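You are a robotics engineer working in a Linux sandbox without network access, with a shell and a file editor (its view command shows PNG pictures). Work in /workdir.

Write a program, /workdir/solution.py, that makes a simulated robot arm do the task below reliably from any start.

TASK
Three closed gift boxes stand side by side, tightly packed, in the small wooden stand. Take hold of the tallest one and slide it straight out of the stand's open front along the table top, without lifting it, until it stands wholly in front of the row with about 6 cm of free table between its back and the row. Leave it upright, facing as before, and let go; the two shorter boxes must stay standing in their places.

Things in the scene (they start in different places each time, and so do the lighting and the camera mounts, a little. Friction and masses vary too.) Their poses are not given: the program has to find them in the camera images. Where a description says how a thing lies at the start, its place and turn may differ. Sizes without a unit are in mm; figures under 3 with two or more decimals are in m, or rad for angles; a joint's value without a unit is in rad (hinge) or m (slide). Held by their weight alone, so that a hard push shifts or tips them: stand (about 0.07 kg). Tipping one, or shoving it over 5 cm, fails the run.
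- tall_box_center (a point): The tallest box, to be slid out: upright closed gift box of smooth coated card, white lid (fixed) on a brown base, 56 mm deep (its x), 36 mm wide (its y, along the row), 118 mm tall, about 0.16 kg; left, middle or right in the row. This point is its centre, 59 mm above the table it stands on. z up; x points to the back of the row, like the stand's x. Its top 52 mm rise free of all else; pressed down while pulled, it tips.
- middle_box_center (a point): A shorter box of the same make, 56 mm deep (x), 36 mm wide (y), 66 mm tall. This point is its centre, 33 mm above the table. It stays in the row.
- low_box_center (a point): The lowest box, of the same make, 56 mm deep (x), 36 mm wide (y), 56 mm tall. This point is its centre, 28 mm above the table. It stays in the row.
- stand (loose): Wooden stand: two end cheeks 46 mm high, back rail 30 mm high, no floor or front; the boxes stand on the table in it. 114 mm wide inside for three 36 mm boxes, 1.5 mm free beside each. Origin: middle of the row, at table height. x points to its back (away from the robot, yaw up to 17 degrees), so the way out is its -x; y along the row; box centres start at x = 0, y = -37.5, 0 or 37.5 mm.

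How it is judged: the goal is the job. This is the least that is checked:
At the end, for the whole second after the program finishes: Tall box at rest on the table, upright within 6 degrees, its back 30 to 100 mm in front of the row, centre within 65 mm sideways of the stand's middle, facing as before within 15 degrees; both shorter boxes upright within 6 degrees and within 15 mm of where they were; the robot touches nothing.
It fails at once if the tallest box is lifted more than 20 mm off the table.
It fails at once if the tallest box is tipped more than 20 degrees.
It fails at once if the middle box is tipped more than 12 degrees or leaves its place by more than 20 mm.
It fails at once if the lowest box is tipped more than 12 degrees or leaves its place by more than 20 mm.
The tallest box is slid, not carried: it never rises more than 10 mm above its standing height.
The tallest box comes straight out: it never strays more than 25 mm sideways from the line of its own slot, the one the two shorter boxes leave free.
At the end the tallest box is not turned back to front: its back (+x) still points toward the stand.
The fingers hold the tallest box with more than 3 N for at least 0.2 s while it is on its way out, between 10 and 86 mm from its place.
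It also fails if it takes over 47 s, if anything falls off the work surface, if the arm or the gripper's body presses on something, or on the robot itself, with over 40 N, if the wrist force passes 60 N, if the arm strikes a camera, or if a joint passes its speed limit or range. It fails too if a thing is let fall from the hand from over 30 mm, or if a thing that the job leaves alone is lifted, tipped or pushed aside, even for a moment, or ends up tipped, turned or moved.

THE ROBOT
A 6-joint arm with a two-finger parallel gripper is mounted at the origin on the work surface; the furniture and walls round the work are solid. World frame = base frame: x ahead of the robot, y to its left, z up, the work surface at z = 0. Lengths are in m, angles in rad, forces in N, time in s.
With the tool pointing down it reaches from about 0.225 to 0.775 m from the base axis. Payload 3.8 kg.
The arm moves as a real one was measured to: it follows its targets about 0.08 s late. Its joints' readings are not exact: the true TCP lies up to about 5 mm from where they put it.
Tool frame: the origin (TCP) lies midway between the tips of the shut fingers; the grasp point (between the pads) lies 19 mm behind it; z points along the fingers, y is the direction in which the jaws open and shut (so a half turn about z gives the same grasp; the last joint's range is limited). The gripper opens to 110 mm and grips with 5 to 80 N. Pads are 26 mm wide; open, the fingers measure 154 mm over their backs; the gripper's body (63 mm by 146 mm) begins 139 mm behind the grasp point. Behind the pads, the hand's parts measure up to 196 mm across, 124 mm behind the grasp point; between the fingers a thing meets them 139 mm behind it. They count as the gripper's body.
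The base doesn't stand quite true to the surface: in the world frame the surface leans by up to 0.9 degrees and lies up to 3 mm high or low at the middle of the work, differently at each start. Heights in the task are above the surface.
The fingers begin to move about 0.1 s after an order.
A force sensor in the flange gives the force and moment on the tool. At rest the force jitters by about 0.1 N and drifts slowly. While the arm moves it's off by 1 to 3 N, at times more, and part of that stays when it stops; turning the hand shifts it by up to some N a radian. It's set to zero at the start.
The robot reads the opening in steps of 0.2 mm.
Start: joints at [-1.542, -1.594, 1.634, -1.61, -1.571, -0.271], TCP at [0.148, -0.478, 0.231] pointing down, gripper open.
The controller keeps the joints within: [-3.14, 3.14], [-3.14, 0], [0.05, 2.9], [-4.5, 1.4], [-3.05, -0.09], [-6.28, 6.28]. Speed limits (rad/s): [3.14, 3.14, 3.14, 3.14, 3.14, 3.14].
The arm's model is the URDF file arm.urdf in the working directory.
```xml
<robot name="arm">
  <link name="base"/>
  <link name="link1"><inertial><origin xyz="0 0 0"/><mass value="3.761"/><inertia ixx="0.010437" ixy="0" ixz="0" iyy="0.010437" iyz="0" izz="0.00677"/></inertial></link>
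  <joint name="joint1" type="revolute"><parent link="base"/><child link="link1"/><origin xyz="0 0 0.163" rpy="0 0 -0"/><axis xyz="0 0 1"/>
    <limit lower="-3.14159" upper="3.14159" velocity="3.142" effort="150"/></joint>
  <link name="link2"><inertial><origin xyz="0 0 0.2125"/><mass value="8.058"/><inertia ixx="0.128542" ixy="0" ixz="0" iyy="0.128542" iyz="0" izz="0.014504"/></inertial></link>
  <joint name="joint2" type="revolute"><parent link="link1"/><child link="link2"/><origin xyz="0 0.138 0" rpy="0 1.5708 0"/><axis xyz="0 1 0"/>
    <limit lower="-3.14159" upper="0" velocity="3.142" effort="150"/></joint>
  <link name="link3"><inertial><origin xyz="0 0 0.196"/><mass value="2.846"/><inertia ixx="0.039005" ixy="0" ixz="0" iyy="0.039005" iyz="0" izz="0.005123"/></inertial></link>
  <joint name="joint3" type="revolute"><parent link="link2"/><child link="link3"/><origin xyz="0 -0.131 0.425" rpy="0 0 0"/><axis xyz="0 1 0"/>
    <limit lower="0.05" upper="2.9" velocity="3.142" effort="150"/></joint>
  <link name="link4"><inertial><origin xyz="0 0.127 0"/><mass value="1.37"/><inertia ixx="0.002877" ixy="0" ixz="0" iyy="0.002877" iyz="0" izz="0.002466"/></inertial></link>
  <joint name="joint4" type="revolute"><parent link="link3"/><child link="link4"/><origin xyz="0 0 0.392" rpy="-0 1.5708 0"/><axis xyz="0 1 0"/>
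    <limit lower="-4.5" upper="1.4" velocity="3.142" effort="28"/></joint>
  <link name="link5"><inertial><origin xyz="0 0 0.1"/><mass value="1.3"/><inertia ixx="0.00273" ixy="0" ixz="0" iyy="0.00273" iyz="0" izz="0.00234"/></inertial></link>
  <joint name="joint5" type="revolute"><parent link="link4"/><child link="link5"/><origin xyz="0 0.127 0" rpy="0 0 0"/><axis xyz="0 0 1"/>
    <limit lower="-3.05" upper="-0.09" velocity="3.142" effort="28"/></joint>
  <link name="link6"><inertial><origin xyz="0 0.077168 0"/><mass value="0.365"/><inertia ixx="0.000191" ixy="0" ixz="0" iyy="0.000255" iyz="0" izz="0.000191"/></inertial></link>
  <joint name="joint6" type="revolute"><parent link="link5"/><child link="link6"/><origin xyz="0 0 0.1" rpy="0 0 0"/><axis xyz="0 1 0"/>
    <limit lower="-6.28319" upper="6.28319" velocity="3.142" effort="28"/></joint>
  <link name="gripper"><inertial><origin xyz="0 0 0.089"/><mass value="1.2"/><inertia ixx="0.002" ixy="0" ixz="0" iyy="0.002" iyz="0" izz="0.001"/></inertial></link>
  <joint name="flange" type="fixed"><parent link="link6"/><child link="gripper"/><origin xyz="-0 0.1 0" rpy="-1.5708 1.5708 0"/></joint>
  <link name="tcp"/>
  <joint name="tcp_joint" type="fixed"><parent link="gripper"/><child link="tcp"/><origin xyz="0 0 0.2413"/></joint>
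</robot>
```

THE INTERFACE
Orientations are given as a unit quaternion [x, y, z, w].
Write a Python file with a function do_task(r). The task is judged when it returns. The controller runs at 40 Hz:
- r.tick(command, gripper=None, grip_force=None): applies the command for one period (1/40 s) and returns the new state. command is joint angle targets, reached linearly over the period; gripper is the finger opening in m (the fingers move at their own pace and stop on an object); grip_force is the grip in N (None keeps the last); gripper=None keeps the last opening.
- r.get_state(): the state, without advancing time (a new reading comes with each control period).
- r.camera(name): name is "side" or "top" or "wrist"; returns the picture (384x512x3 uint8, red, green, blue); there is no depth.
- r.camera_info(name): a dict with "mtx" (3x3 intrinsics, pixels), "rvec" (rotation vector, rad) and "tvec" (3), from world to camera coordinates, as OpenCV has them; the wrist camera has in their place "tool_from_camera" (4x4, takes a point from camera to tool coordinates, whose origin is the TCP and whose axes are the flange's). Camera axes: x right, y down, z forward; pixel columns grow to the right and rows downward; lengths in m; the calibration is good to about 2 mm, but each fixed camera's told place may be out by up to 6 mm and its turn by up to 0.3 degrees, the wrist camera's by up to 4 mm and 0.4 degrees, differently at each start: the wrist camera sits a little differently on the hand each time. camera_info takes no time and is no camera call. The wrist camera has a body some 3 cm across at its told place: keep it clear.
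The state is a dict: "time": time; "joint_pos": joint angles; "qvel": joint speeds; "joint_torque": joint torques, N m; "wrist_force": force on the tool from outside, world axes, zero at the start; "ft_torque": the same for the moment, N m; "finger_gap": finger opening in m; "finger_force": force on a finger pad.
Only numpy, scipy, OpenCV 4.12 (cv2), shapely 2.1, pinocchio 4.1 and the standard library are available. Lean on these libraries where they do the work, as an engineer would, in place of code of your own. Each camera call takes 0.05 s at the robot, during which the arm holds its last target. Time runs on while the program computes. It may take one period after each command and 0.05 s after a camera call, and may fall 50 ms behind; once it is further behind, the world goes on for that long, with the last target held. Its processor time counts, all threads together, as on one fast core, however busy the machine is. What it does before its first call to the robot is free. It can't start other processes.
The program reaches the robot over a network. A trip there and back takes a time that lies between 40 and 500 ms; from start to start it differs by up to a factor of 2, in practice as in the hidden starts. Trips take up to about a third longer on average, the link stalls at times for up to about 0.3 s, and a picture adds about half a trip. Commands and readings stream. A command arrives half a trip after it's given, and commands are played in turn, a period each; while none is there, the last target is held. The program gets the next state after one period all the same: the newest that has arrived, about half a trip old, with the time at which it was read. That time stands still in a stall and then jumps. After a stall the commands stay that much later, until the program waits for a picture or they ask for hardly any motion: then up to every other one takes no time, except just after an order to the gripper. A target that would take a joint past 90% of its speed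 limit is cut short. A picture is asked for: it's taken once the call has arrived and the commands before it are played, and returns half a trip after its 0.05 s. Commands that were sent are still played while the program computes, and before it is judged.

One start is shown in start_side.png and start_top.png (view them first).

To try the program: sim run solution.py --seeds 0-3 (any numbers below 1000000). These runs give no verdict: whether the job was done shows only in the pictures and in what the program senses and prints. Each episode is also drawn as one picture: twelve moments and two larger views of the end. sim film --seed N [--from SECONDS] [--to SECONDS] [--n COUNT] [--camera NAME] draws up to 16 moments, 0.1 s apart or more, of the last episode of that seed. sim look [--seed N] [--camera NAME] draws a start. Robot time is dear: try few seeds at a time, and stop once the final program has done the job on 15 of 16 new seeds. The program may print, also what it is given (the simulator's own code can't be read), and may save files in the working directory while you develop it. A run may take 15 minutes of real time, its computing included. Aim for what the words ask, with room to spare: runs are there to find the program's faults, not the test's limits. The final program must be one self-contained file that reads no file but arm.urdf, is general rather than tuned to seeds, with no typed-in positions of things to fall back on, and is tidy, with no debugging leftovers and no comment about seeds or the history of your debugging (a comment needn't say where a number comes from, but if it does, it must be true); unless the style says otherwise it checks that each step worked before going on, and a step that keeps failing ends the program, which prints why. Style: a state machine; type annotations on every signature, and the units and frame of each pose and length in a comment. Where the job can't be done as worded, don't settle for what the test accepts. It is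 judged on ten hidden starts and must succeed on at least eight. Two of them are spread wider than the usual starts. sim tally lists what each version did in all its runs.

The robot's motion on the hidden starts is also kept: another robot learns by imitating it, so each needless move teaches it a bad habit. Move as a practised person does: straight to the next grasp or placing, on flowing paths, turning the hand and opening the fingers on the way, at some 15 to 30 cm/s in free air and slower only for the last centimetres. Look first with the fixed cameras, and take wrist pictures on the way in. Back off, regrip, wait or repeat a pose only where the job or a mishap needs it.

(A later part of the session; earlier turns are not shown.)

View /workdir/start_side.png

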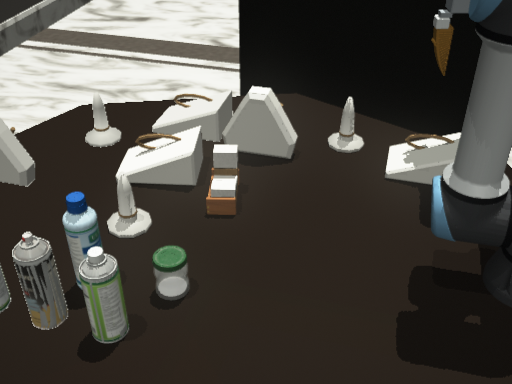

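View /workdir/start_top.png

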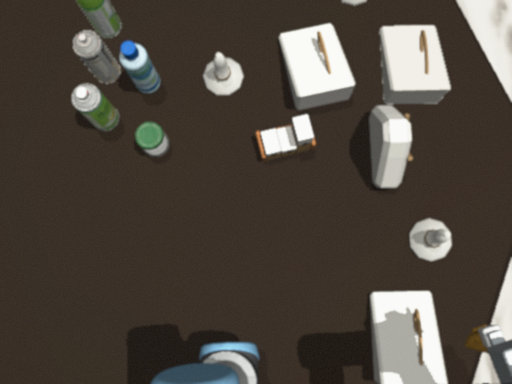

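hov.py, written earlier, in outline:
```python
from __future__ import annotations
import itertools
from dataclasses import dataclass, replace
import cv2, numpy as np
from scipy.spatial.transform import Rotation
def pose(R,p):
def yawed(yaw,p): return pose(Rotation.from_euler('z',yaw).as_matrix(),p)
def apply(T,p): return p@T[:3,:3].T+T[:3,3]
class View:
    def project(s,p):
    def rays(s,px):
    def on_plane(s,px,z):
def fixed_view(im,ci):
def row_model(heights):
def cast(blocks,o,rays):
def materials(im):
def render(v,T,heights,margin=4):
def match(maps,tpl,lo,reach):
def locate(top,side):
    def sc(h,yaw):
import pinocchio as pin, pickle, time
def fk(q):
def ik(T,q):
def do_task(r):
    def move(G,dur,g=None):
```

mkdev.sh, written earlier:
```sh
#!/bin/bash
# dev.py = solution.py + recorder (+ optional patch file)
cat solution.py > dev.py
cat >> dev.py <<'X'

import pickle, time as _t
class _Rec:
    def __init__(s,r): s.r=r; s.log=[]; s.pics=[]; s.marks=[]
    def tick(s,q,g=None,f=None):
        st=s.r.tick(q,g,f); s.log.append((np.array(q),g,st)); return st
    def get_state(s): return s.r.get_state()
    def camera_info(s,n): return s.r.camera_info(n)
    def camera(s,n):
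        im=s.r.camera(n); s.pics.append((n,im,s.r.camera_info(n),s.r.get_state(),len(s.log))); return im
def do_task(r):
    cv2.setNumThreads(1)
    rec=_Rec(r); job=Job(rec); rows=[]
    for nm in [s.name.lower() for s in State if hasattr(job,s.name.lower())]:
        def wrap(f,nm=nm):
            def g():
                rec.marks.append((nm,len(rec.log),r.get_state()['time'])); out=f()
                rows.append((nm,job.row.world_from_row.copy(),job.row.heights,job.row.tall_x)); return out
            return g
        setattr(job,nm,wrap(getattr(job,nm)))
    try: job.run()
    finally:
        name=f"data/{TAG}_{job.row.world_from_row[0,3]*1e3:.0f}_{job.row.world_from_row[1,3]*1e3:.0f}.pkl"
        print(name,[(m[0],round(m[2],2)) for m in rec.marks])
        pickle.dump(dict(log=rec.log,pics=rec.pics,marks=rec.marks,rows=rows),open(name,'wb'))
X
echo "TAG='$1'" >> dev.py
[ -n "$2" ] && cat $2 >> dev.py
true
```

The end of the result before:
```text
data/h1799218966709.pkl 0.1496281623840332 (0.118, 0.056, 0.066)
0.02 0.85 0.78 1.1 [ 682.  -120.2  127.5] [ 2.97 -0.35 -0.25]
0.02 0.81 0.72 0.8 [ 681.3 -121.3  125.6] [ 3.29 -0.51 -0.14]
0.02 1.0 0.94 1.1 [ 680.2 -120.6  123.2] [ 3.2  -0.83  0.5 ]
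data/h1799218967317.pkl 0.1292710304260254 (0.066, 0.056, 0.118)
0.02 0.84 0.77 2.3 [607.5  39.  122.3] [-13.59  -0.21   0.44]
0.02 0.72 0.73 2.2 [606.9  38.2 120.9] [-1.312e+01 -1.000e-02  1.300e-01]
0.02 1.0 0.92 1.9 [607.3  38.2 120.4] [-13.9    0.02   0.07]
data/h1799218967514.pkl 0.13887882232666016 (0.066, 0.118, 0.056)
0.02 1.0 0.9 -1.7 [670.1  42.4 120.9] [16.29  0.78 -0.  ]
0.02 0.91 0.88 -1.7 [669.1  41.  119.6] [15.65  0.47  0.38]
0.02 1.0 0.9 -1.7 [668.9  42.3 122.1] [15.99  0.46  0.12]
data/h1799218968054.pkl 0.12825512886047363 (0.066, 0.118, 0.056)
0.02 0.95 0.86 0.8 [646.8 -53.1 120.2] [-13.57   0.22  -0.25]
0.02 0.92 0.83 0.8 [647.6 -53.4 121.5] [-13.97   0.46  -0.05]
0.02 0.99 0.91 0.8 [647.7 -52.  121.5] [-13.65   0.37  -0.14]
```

```bash
cd /workdir; cat > probe.py <<'E'
_old=Job.slide
def _slide(self):
    for _ in range(8): self.arm.step_to(self.arm.pose)
    out=_old(self)
    P=self.arm.pose
    for dz in np.r_[np.zeros(15),np.linspace(0,.002,30),np.linspace(.002,-.002,80),np.full(20,-.002),np.linspace(-.002,0,20)]:
        self.arm.step_to(make_pose(np.eye(3),[0,0,dz])@P)
    return out
Job.slide=_slide
E
./mkdev.sh p probe.py; sim run dev.py --seeds 0-2
cat > show.py <<'E'
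import pickle,sys,numpy as np
from hov import fk
for f in sys.argv[2:]:
    d=pickle.load(open(f,'rb'));print(f);m={a:b for a,b,c in d['marks']};T=d['rows'][2][1];R=T[:3,:3]
    F0=d['log'][m['slide']][2]['wrist_force'];M0=d['log'][m['slide']][2]['ft_torque']
    for i in range(m['slide']-30,m['release']+15,int(sys.argv[1])):
        q,g,s=d['log'][i];p=lambda q:((fk(q)[:3,3]-T[:3,3])@R*1e3).round(2)
        print(i-m['slide'],round(s['time'],2),p(q)[[0,2]],p(s['joint_pos']),((s['wrist_force']-F0)@R).round(1),((s['ft_torque']-M0)@R).round(2),round(s['finger_gap']*1e3,1),round(s['finger_force'],1))
E
python show.py 6 data/p_*
```

```text
seed 0: ran (14.2 s, 0.19 s of it while the program computed)
  peaks (forces smoothed over 0.04 s; joint_speed as a share of its limit): {'wrist_N': 13.26, 'joint_speed': 0.22}
  printed:
    [-1.14567889e-17  4.00211938e-17 -6.18856939e-19] [-9.47808238e-04 -9.34071151e-04  7.32140430e-06]
    data/p_533_-54.pkl [('locate', 0.0), ('approach', 0.46), ('aim', 3.08), ('grasp', 3.33), ('slide', 4.67), ('release', 11.72), ('check', 12.68)]
seed 1: ran (14.35 s, 0.14 s of it while the program computed)
  peaks (forces smoothed over 0.04 s; joint_speed as a share of its limit): {'wrist_N': 13.65, 'joint_speed': 0.21}
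  printed:
    [-9.31134968e-07  1.01472631e-03 -3.05930894e-06] [-9.53779779e-04 -1.18908420e-05 -1.11989580e-05]
    data/p_668_42.pkl [('locate', 0.0), ('approach', 0.38), ('aim', 3.4), ('grasp', 3.53), ('slide', 4.91), ('release', 11.96), ('check', 12.88)]
seed 2: ran (14.45 s, 0.19 s of it while the program computed)
  peaks (forces smoothed over 0.04 s; joint_speed as a share of its limit): {'wrist_N': 18.95, 'joint_speed': 0.22}
  printed:
    [-9.61673980e-04 -6.33357864e-05  7.53745030e-07] [-9.49382078e-04 -9.34454956e-04  1.40409047e-06]
    data/p_599_2.pkl [('locate', 0.0), ('approach', 0.43), ('aim', 3.38), ('grasp', 3.6), ('slide', 4.95), ('release', 12.0), ('check', 12.95)]
seed 0 drawn, picture: /workdir/pics/film_11_0.png
seed 1 drawn, picture: /workdir/pics/film_11_1.png
seed 2 drawn, picture: /workdir/pics/film_11_2.png
3 run
data/p_533_-54.pkl
-30 3.95 [-12.01  98.3 ] [-21.61  37.15 114.66] [0.1 0.2 0.4] [0.01 0.   0.  ] 64.1 0.0
-24 4.1 [-3.89 84.58] [-12.48  37.3   99.14] [ 0.8 -0.5  0.6] [-0.   -0.01  0.01] 64.1 0.0
-18 4.25 [-0.27 78.46] [-4.44 37.4  85.26] [ 1.5 -0.4  0.7] [-0.01 -0.1   0.01] 64.1 0.0
-12 4.4 [-0. 78.] [-0.59 37.45 78.62] [-0.  -0.3 -0.2] [-0.02 -0.07  0.  ] 64.1 0.0
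-6 4.55 [-0. 78.] [-3.000e-02  3.749e+01  7.793e+01] [ 0.4 -0.   0.7] [-0.01 -0.02  0.  ] 63.4 0.0
0 4.7 [-0. 78.] [-6.000e-02  3.750e+01  7.794e+01] [0. 0. 0.] [0. 0. 0.] 34.9 25.0
6 4.85 [-0. 78.] [-5.000e-02  3.751e+01  7.794e+01] [ 0.4 -0.3 -0.2] [ 0.01 -0.   -0.  ] 34.9 25.0
12 5.0 [-0.47 78.  ] [-5.000e-02  3.750e+01  7.794e+01] [ 0.1 -0.1 -0. ] [ 0.01  0.   -0.  ] 34.9 25.0
18 5.15 [-4.22 78.  ] [-0.48 37.49 77.95] [ 0.5 -0.5 -0.3] [ 0.01 -0.19 -0.  ] 34.9 25.0
24 5.3 [-11.25  78.  ] [-4.09 37.48 77.88] [ 1.6  0.1 -1.5] [ 0.01 -0.1   0.01] 34.9 25.0
30 5.45 [-18.75  78.  ] [-10.98  37.49  77.84] [ 0.9 -0.4 -1. ] [-0.02 -0.04  0.01] 34.9 25.0
36 5.6 [-26.25  78.  ] [-18.49  37.5   77.85] [ 0.6 -0.1 -1.2] [-0.   -0.03  0.01] 34.9 25.0
42 5.75 [-33.75  78.  ] [-25.98  37.51  77.86] [ 1.4 -0.2 -1. ] [ 0.   -0.04  0.02] 34.9 25.0
48 5.9 [-41.25  78.  ] [-33.48  37.5   77.86] [ 1.2 -0.9 -0.9] [-0.02 -0.04  0.01] 34.9 25.0
54 6.05 [-48.75  78.  ] [-40.98  37.49  77.87] [ 0.7  0.  -1.3] [ 0.   -0.02  0.  ] 34.9 25.0
60 6.2 [-56.25  78.  ] [-48.48  37.5   77.87] [ 1.4 -0.1 -1.1] [-0.01 -0.05  0.02] 34.9 25.0
66 6.35 [-63.75  78.  ] [-55.98  37.5   77.86] [ 1.1  0.2 -0.9] [ 0.01 -0.05  0.01] 34.9 25.0
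72 6.5 [-71.25  78.  ] [-63.48  37.5   77.87] [ 0.5 -0.4 -1.3] [-0.01 -0.04  0.01] 34.9 25.0
78 6.65 [-78.75  78.  ] [-70.98  37.5   77.87] [ 1.3  0.  -1.5] [-0.   -0.03  0.01] 34.9 25.0
84 6.8 [-86.25  78.  ] [-78.48  37.5   77.87] [ 0.3 -0.2 -1.5] [ 0.01 -0.03  0.  ] 34.9 25.0
90 6.95 [-93.75  78.  ] [-85.98  37.5   77.88] [ 0.6 -0.3 -0.7] [-0.01 -0.04  0.  ] 34.9 25.0
96 7.1 [-101.25   78.  ] [-93.49  37.5   77.87] [ 0.7  0.5 -0.9] [ 0.   -0.02  0.01] 34.9 25.0
102 7.25 [-108.71   78.  ] [-100.99   37.5    77.88] [ 1.2 -0.  -2.3] [ 0.   -0.06  0.02] 34.9 25.0
108 7.4 [-114.31   78.  ] [-108.43   37.5    77.88] [ 1.  -0.2 -0.9] [-0.01 -0.02  0.02] 34.9 25.0
114 7.55 [-115.98   78.  ] [-114.06   37.51   77.96] [ 1.1  0.6 -1.1] [ 0.01 -0.    0.01] 34.9 25.0
120 7.7 [-116.   78.] [-116.04   37.51   77.9 ] [ 1.2  0.5 -1.5] [ 0.02 -0.03  0.01] 34.9 25.0
126 7.85 [-116.   78.] [-116.12   37.5    77.89] [ 1.4  0.5 -1.7] [ 0.02 -0.06  0.02] 34.9 25.0
132 8.0 [-116.   78.] [-116.12   37.5    77.88] [ 1.4  0.7 -1.6] [ 0.02 -0.06  0.01] 34.9 25.0
138 8.15 [-116.     78.41] [-116.13   37.5    77.9 ] [ 1.4  0.7 -1.6] [ 0.02 -0.05  0.02] 34.9 25.0
144 8.3 [-116.     78.83] [-116.12   37.5    78.27] [ 1.4  0.4 -1.5] [ 0.01 -0.05  0.01] 34.9 25.0
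150 8.45 [-116.01   79.24] [-116.12   37.51   78.69] [ 1.   0.3 -1. ] [-0.   -0.05  0.02] 34.9 25.0
156 8.6 [-116.01   79.65] [-116.13   37.52   79.1 ] [ 1.1  0.1 -1.4] [ 0.   -0.05  0.01] 34.9 25.0
162 8.75 [-116.01   80.  ] [-116.14   37.53   79.5 ] [ 1.   0.2 -1.6] [ 0.   -0.03  0.01] 34.9 25.0
168 8.9 [-116.01   79.7 ] [-116.11   37.53   79.85] [ 0.8  0.2 -1.5] [ 0.   -0.05  0.  ] 34.9 25.0
174 9.05 [-116.01   79.39] [-116.13   37.52   79.6 ] [ 0.7 -0.3 -1.5] [ 0.   -0.03  0.  ] 34.9 25.0
180 9.2 [-116.01   79.09] [-116.13   37.52   79.29] [ 0.8 -0.2 -1.4] [-0.02 -0.03  0.  ] 34.9 25.0
186 9.35 [-116.     78.78] [-116.13   37.51   78.98] [ 1.  -0.1 -1.2] [-0.01 -0.03  0.01] 34.9 25.0
192 9.5 [-116.     78.48] [-116.13   37.51   78.68] [ 0.7 -0.2 -1.4] [ 0.   -0.03  0.02] 34.9 25.0
198 9.65 [-116.     78.18] [-116.13   37.51   78.37] [ 0.8 -0.6 -1. ] [-0.01 -0.01 -0.01] 34.9 25.0
204 9.8 [-116.     77.87] [-116.12   37.5    78.07] [ 0.8 -0.4 -1.2] [-0.02 -0.03  0.01] 34.9 25.0
210 9.95 [-116.     77.57] [-116.13   37.5    77.77] [ 0.9 -0.5 -0.6] [-0.03 -0.03  0.01] 34.9 25.0
216 10.1 [-116.     77.27] [-116.12   37.49   77.46] [ 0.7 -0.6 -0.7] [-0.03 -0.03  0.01] 34.9 25.0
222 10.25 [-115.99   76.96] [-116.12   37.49   77.16] [ 0.6 -0.5 -0.6] [-0.03 -0.04  0.01] 34.9 25.0
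228 10.4 [-115.99   76.66] [-116.1    37.49   76.88] [ 0.4 -0.4  0.8] [-0.02  0.08  0.  ] 34.9 25.0
234 10.55 [-115.99   76.35] [-115.95   37.46   76.78] [-0.7 -0.5  5. ] [-0.08  0.49  0.01] 34.9 25.0
240 10.7 [-115.99   76.05] [-115.81   37.44   76.69] [-1.6 -0.8  9.2] [-0.18  0.9   0.03] 34.9 25.0
246 10.85 [-115.99   76.  ] [-115.69   37.41   76.6 ] [-3.3 -1.1 13.5] [-0.23  1.34  0.01] 34.9 25.0
252 11.0 [-115.99   76.  ] [-115.66   37.41   76.61] [-3.2 -0.9 13.5] [-0.23  1.36  0.01] 34.9 25.0
258 11.15 [-115.99   76.  ] [-115.65   37.41   76.61] [-3.4 -1.  13.4] [-0.23  1.37  0.02] 34.9 25.0
264 11.3 [-115.99   76.21] [-115.66   37.41   76.61] [-3.3 -1.  13.7] [-0.23  1.37  0.01] 34.9 25.0
270 11.45 [-115.99   76.84] [-115.74   37.42   76.7 ] [-2.3 -0.9  9.1] [-0.23  0.99  0.01] 34.9 25.0
276 11.6 [-116.     77.47] [-116.02   37.46   76.88] [ 0.4 -0.2 -0.2] [-0.02  0.04 -0.  ] 34.9 25.0
282 11.75 [-116.   78.] [-116.11   37.49   77.33] [ 1.  -0.4 -0.9] [-0.01 -0.03  0.  ] 34.9 25.0
288 11.9 [-116.   78.] [-116.07   37.5    77.87] [ 1.3 -0.  -1.3] [ 0.   -0.05  0.01] 34.9 25.0
294 12.05 [-116.     78.55] [-116.     37.5    77.99] [ 0.9 -0.1  0.3] [-0.01 -0.04  0.02] 60.3 0.0
data/p_599_2.pkl
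-30 4.22 [-11.74 101.09] [-19.39  38.88 116.24] [-0.3  0.7  0.1] [-0.02 -0.03  0.01] 64.1 0.0
-24 4.38 [-4.22 86.3 ] [-11.25  38.29 100.17] [-0.5  0.1  0.2] [-0.02 -0.02 -0.01] 64.1 0.0
-18 4.52 [-0.41 78.81] [-4.39 37.78 86.37] [-1.   0.3  0.5] [-0.02 -0.08  0.01] 64.1 0.0
-12 4.67 [-0. 78.] [-0.58 37.49 78.64] [ 0.1 -0.  -0.2] [-0.02 -0.06 -0.  ] 64.1 0.0
-6 4.83 [-0. 78.] [-3.000e-02  3.749e+01  7.792e+01] [ 0.1  0.4 -0.3] [-0.03 -0.02 -0.  ] 64.1 0.0
0 4.97 [-0. 78.] [2.000e-02 3.751e+01 7.801e+01] [0. 0. 0.] [0. 0. 0.] 34.9 25.0
6 5.12 [-0. 78.] [1.000e-02 3.751e+01 7.802e+01] [0.3 0.1 0.1] [-0.01 -0.01  0.  ] 34.9 25.0
12 5.28 [-0.47 78.  ] [1.000e-02 3.751e+01 7.802e+01] [0.2 0.  0.2] [-0.01 -0.02  0.  ] 34.9 25.0
18 5.42 [-4.22 78.  ] [-0.59 37.53 78.04] [ 0.6  0.6 -0.4] [ 0.01 -0.25 -0.02] 34.9 25.0
24 5.58 [-11.25  78.  ] [-4.58 37.47 78.  ] [-0.6  0.6 -1.3] [-0.02  0.07 -0.01] 34.9 25.0
30 5.72 [-18.75  78.  ] [-11.7   37.49  77.93] [ 0.6  0.1 -1.3] [ 0.01 -0.03 -0.02] 34.9 25.0
36 5.87 [-26.25  78.  ] [-18.84  37.5   77.89] [ 0.6 -0.7 -1.4] [-0.   -0.16 -0.01] 34.9 25.0
42 6.03 [-33.75  78.  ] [-26.8   37.5   77.86] [ 0.4  0.7 -1.9] [-0.03 -0.05 -0.01] 34.9 25.0
48 6.17 [-41.25  78.  ] [-34.32  37.49  77.84] [ 0.4  0.7 -2. ] [-0.03 -0.02 -0.02] 34.9 25.0
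54 6.33 [-48.75  78.  ] [-41.83  37.49  77.83] [ 0.7  0.  -2.5] [-0.02 -0.02 -0.02] 34.9 25.0
60 6.47 [-56.25  78.  ] [-49.33  37.49  77.83] [-0.2  0.3 -2.5] [-0.02 -0.03 -0.  ] 34.9 25.0
66 6.62 [-63.75  78.  ] [-56.83  37.49  77.83] [-0.1 -0.  -2.2] [-0.02 -0.02  0.  ] 34.9 25.0
72 6.78 [-71.25  78.  ] [-64.33  37.49  77.84] [ 0.7  0.6 -2.6] [-0.02 -0.03 -0.02] 34.9 25.0
78 6.92 [-78.75  78.  ] [-71.84  37.49  77.83] [ 0.4  0.4 -1.9] [-0.01 -0.02 -0.  ] 34.9 25.0
84 7.08 [-86.25  78.  ] [-79.33  37.49  77.84] [ 0.2  0.1 -2.8] [-0.03 -0.02 -0.  ] 34.9 25.0
90 7.22 [-93.75  78.  ] [-86.83  37.49  77.85] [-0.2  0.2 -2.4] [-0.02 -0.03 -0.01] 34.9 25.0
96 7.38 [-101.25   78.  ] [-94.33  37.49  77.85] [-0.1  0.9 -2.2] [-0.03 -0.01 -0.01] 34.9 25.0
102 7.52 [-108.71   78.  ] [-101.41   37.49   77.85] [ 0.4  0.3 -2.7] [-0.01 -0.02 -0.  ] 34.9 25.0
108 7.67 [-114.31   78.  ] [-109.23   37.49   77.84] [ 0.5 -0.1 -2.6] [-0.03  0.02 -0.  ] 34.9 25.0
114 7.82 [-115.98   78.  ] [-114.31   37.51   77.91] [-0.4  0.5 -2.3] [-0.02  0.02 -0.  ] 34.9 25.0
120 7.97 [-116.   78.] [-116.1    37.5    77.87] [ 0.1 -0.  -2.1] [-0.02  0.   -0.01] 34.9 25.0
126 8.12 [-116.   78.] [-116.14   37.49   77.86] [ 0.5  0.3 -2.1] [-0.01 -0.01 -0.01] 34.9 25.0
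132 8.28 [-116.   78.] [-116.14   37.49   77.85] [ 0.4 -0.1 -2.3] [-0.02 -0.02 -0.  ] 34.9 25.0
138 8.43 [-116.     78.41] [-116.14   37.49   77.89] [ 0.6  0.  -2.1] [-0.01 -0.01 -0.02] 34.9 25.0
144 8.57 [-116.     78.83] [-116.14   37.49   78.29] [ 0.4 -0.  -2.8] [-0.03 -0.01 -0.01] 34.9 25.0
150 8.72 [-116.     79.24] [-116.13   37.49   78.7 ] [ 0.5 -0.1 -2.8] [-0.02 -0.02 -0.01] 34.9 25.0
156 8.88 [-116.     79.66] [-116.14   37.49   79.11] [ 0.7 -0.1 -2.7] [-0.02 -0.02 -0.01] 34.9 25.0
162 9.03 [-116.   80.] [-116.13   37.49   79.53] [ 0.3 -0.2 -2.7] [-0.02 -0.01 -0.02] 34.9 25.0
168 9.18 [-116.    79.7] [-116.11   37.49   79.81] [ 0.4  0.  -2.6] [-0.02 -0.01 -0.  ] 34.9 25.0
174 9.32 [-116.     79.39] [-116.13   37.49   79.53] [ 0.6 -0.1 -2.7] [-0.03 -0.02 -0.01] 34.9 25.0
180 9.47 [-116.     79.09] [-116.13   37.49   79.24] [ 0.1 -0.  -2.4] [-0.02 -0.02 -0.01] 34.9 25.0
186 9.62 [-116.     78.78] [-116.14   37.49   78.91] [-0.2 -0.3 -1.9] [-0.01 -0.03 -0.  ] 34.9 25.0
192 9.77 [-116.     78.48] [-116.14   37.49   78.63] [ 0.2  0.1 -2.1] [-0.01 -0.02 -0.  ] 34.9 25.0
198 9.92 [-116.     78.18] [-116.13   37.49   78.33] [-0.  -0.3 -2.4] [-0.01 -0.02 -0.01] 34.9 25.0
204 10.07 [-116.     77.87] [-116.14   37.49   78.01] [-0.1 -0.2 -2.5] [-0.02 -0.03 -0.  ] 34.9 25.0
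210 10.22 [-116.     77.57] [-116.14   37.49   77.69] [ 0.1 -0.1 -2.5] [-0.02 -0.03 -0.  ] 34.9 25.0
216 10.38 [-116.     77.27] [-116.12   37.49   77.42] [-0.5 -0.1 -1. ] [-0.04  0.08 -0.01] 34.9 25.0
222 10.53 [-116.     76.96] [-116.     37.5    77.32] [-1.5 -0.5  2.3] [-0.13  0.45  0.01] 34.9 25.0
228 10.68 [-116.     76.66] [-115.87   37.49   77.24] [-2.2 -0.7  6.4] [-0.23  0.81  0.01] 34.9 25.0
234 10.82 [-116.     76.35] [-115.76   37.48   77.16] [-3.5 -1.2 10.1] [-0.36  1.2   0.01] 34.9 25.0
240 10.97 [-116.     76.05] [-115.65   37.47   77.08] [-4.4 -1.7 14.1] [-0.45  1.59  0.01] 34.9 25.0
246 11.12 [-116.   76.] [-115.54   37.47   77.01] [-5.6 -2.  17.7] [-0.53  1.96 -0.01] 34.9 25.0
252 11.28 [-116.   76.] [-115.52   37.47   77.02] [-5.8 -1.9 17.6] [-0.55  1.96 -0.  ] 34.9 25.0
258 11.43 [-116.   76.] [-115.52   37.47   77.02] [-5.8 -2.1 17.4] [-0.54  1.96 -0.01] 34.9 25.0
264 11.57 [-116.     76.21] [-115.53   37.47   77.02] [-5.5 -2.1 17.4] [-0.55  1.97 -0.  ] 34.9 25.0
270 11.72 [-116.     76.84] [-115.62   37.46   77.13] [-4.1 -1.8 12.7] [-0.45  1.5  -0.01] 34.9 25.0
276 11.88 [-116.     77.47] [-115.87   37.46   77.3 ] [-1.6 -0.9  4.8] [-0.28  0.73  0.  ] 34.9 25.0
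282 12.03 [-116.   78.] [-116.09   37.48   77.47] [ 0.6 -0.1 -2.2] [-0.02 -0.01 -0.01] 34.9 25.0
288 12.18 [-116.   78.] [-116.09   37.49   77.86] [ 0.4  0.2 -2.4] [-0.02 -0.02 -0.01] 34.9 25.0
294 12.32 [-116.     78.55] [-116.    37.5   78. ] [ 0.4 -0.1 -0.6] [-0.03 -0.02 -0.01] 61.4 0.0
data/p_668_42.pkl
-30 4.18 [-16.3  101.55] [-24.77   2.98 113.86] [ 0.4 -0.5  0.2] [ 0.   -0.04 -0.01] 64.1 0.0
-24 4.33 [-6.54 87.44] [-14.56   1.75  99.06] [-0.  -0.2  0.6] [-0.   -0.05 -0.  ] 64.1 0.0
-18 4.48 [-0.89 79.28] [-5.38  0.67 85.55] [ 0.9 -0.3 -0.1] [-0.02 -0.11  0.  ] 64.1 0.0
-12 4.63 [-0. 78.] [-0.74  0.12 78.67] [ 1.1 -0.3 -0.1] [-0.01 -0.09  0.01] 64.1 0.0
-6 4.78 [-0. 78.] [-3.00e-02  2.00e-02  7.79e+01] [0.5 0.2 0.2] [-0.01 -0.05 -0.01] 64.1 0.0
0 4.93 [-0. 78.] [-2.000e-02  1.000e-02  7.796e+01] [0. 0. 0.] [0. 0. 0.] 34.9 25.0
6 5.08 [-0. 78.] [-1.000e-02  1.000e-02  7.797e+01] [0.3 0.2 0. ] [ 0.01 -0.05  0.  ] 34.9 25.0
12 5.23 [-0.47 78.  ] [-2.000e-02  1.000e-02  7.797e+01] [0.3 0.1 0.1] [ 0.02 -0.05 -0.01] 34.9 25.0
18 5.38 [-4.22 78.  ] [-8.700e-01 -2.000e-02  7.798e+01] [ 1.2 -0.2 -0.1] [-0.01 -0.28 -0.01] 34.9 25.0
24 5.53 [-11.25  78.  ] [-5.360e+00  2.000e-02  7.789e+01] [ 1.9 -0.1 -0.6] [-0.01 -0.15 -0.01] 34.9 25.0
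30 5.68 [-18.75  78.  ] [-1.260e+01  4.000e-02  7.785e+01] [ 1.1  0.2 -1.6] [-0.01 -0.06  0.  ] 34.9 25.0
36 5.83 [-26.25  78.  ] [-2.011e+01  4.000e-02  7.785e+01] [ 1.2 -0.2 -1.4] [-0.01 -0.07  0.  ] 34.9 25.0
42 5.98 [-33.75  78.  ] [-2.761e+01  3.000e-02  7.786e+01] [-0.4 -0.2 -1.6] [-0.01 -0.05 -0.01] 34.9 25.0
48 6.13 [-41.25  78.  ] [-3.511e+01  4.000e-02  7.786e+01] [ 1.3  0.2 -1.8] [-0.03 -0.07 -0.01] 34.9 25.0
54 6.28 [-48.75  78.  ] [-4.261e+01  4.000e-02  7.787e+01] [ 0.7  0.2 -2. ] [-0.01 -0.05 -0.01] 34.9 25.0
60 6.43 [-56.25  78.  ] [-5.011e+01  4.000e-02  7.786e+01] [ 1.7  0.6 -1.3] [-0.01 -0.07 -0.02] 34.9 25.0
66 6.58 [-63.75  78.  ] [-5.761e+01  3.000e-02  7.787e+01] [ 1.2  0.  -1.2] [-0.01 -0.06 -0.01] 34.9 25.0
72 6.73 [-71.25  78.  ] [-6.511e+01  5.000e-02  7.786e+01] [ 0.7 -0.7 -1.2] [-0.01 -0.05 -0.  ] 34.9 25.0
78 6.88 [-78.75  78.  ] [-7.261e+01  4.000e-02  7.787e+01] [ 1.6  0.1 -1.7] [-0.02 -0.07 -0.01] 34.9 25.0
84 7.03 [-86.25  78.  ] [-8.012e+01  4.000e-02  7.787e+01] [ 1.5 -0.5 -1.7] [-0.   -0.06 -0.  ] 34.9 25.0
90 7.18 [-93.75  78.  ] [-8.761e+01  4.000e-02  7.788e+01] [ 0.4  0.2 -2.1] [-0.01 -0.06 -0.01] 34.9 25.0
96 7.33 [-101.25   78.  ] [-9.511e+01  4.000e-02  7.787e+01] [ 0.7 -0.1 -1.1] [-0.01 -0.06 -0.01] 34.9 25.0
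102 7.48 [-108.71   78.  ] [-1.0261e+02  5.0000e-02  7.7880e+01] [ 0.9  0.2 -1.1] [-0.   -0.05 -0.01] 34.9 25.0
108 7.63 [-114.31   78.  ] [-1.0992e+02  5.0000e-02  7.7880e+01] [ 1.3 -0.3 -1.6] [-0.01 -0.03 -0.01] 34.9 25.0
114 7.78 [-115.98   78.  ] [-1.1478e+02  2.0000e-02  7.7960e+01] [ 1.  -0.7 -0.7] [-0.02 -0.01  0.  ] 34.9 25.0
120 7.93 [-116.   78.] [-1.1606e+02  4.0000e-02  7.7910e+01] [ 1.3 -0.4 -1.1] [-0.01 -0.04 -0.01] 34.9 25.0
126 8.08 [-116.   78.] [-1.1608e+02  5.0000e-02  7.7890e+01] [ 1.4 -0.6 -1. ] [-0.02 -0.05 -0.01] 34.9 25.0
132 8.23 [-116.   78.] [-1.1608e+02  4.0000e-02  7.7880e+01] [ 1.5 -0.4 -1.3] [-0.   -0.05 -0.01] 34.9 25.0
138 8.38 [-116.     78.41] [-1.161e+02  5.000e-02  7.795e+01] [ 1.3 -0.4 -1. ] [-0.   -0.06  0.01] 34.9 25.0
144 8.53 [-116.01   78.83] [-1.1609e+02  6.0000e-02  7.8360e+01] [ 1.  -0.3 -1.1] [-0.   -0.06 -0.01] 34.9 25.0
150 8.68 [-116.01   79.24] [-1.161e+02  5.000e-02  7.877e+01] [ 0.9 -0.2 -1.3] [-0.01 -0.05 -0.01] 34.9 25.0
156 8.83 [-116.02   79.66] [-1.161e+02  5.000e-02  7.919e+01] [ 0.8 -0.1 -1. ] [ 0.   -0.05 -0.  ] 34.9 25.0
162 8.98 [-116.02   80.  ] [-1.161e+02  6.000e-02  7.960e+01] [ 0.7  0.1 -1.4] [-0.01 -0.06 -0.  ] 34.9 25.0
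168 9.13 [-116.02   79.7 ] [-1.1609e+02  5.0000e-02  7.9820e+01] [ 0.8 -0.2 -1.4] [-0.01 -0.06 -0.01] 34.9 25.0
174 9.28 [-116.02   79.39] [-1.161e+02  4.000e-02  7.952e+01] [ 1.   0.1 -1.4] [-0.01 -0.05 -0.01] 34.9 25.0
180 9.43 [-116.01   79.09] [-1.161e+02  5.000e-02  7.922e+01] [ 1.  -0.1 -1.3] [-0.01 -0.06  0.  ] 34.9 25.0
186 9.58 [-116.01   78.78] [-1.161e+02  5.000e-02  7.891e+01] [ 0.7  0.  -1.1] [-0.   -0.05 -0.01] 34.9 25.0
192 9.73 [-116.01   78.48] [-1.161e+02  5.000e-02  7.860e+01] [ 1.   0.  -0.8] [-0.   -0.06 -0.01] 34.9 25.0
198 9.88 [-116.     78.18] [-1.1609e+02  5.0000e-02  7.8300e+01] [ 0.6 -0.  -1. ] [-0.01 -0.05  0.01] 34.9 25.0
204 10.03 [-116.     77.87] [-1.1609e+02  4.0000e-02  7.8000e+01] [ 0.6 -0.1 -1.1] [ 0.   -0.05 -0.01] 34.9 25.0
210 10.18 [-115.99   77.57] [-1.1608e+02  4.0000e-02  7.7700e+01] [ 0.8 -0.1 -0.8] [-0.   -0.04 -0.  ] 34.9 25.0
216 10.33 [-115.99   77.27] [-1.1608e+02  4.0000e-02  7.7400e+01] [ 0.8 -0.3 -1.2] [-0.01 -0.05  0.  ] 34.9 25.0
222 10.48 [-115.99   76.96] [-1.1602e+02  2.0000e-02  7.7200e+01] [ 0.3 -0.1  1.8] [0.1  0.15 0.  ] 34.9 25.0
228 10.63 [-115.98   76.66] [-1.1593e+02 -6.0000e-02  7.7110e+01] [-0.4  0.   4.3] [ 0.13  0.42 -0.  ] 34.9 25.0
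234 10.78 [-115.98   76.35] [-115.85   -0.15   77.03] [-1.2  0.3  7.5] [0.21 0.73 0.  ] 34.9 25.0
240 10.93 [-115.98   76.05] [-115.77   -0.22   76.95] [-2.3  0.1 10.7] [ 0.31  1.04 -0.  ] 34.9 25.0
246 11.08 [-115.98   76.  ] [-115.7    -0.26   76.88] [-3.   0.8 13.7] [ 0.44  1.33 -0.  ] 34.9 25.0
252 11.23 [-115.98   76.  ] [-115.7    -0.26   76.89] [-3.   0.5 13.2] [0.44 1.33 0.01] 34.9 25.0
258 11.38 [-115.98   76.  ] [-115.69   -0.26   76.9 ] [-2.7  0.6 13.2] [0.43 1.32 0.01] 34.9 25.0
264 11.53 [-115.98   76.21] [-115.68   -0.27   76.9 ] [-2.8  0.5 13.1] [0.44 1.32 0.  ] 34.9 25.0
270 11.68 [-115.99   76.84] [-115.79   -0.23   77.02] [-1.6 -0.3  7.6] [0.19 0.85 0.  ] 34.9 25.0
276 11.83 [-115.99   77.47] [-1.1597e+02 -7.0000e-02  7.7180e+01] [ 0.  -0.4  1.3] [0.05 0.24 0.01] 34.9 25.0
282 11.98 [-116.   78.] [-1.1608e+02  5.0000e-02  7.7480e+01] [ 1.1 -0.8 -1.6] [-0.   -0.05  0.  ] 34.9 25.0
288 12.13 [-116.   78.] [-1.1607e+02  4.0000e-02  7.7880e+01] [ 0.6 -0.5 -0.7] [ 0.03 -0.02  0.  ] 36.4 0.3
294 12.28 [-116.     79.31] [-1.16e+02  1.00e-02  7.80e+01] [ 1.1 -0.7 -0.1] [-0.01 -0.05 -0.  ] 62.2 0.0
```

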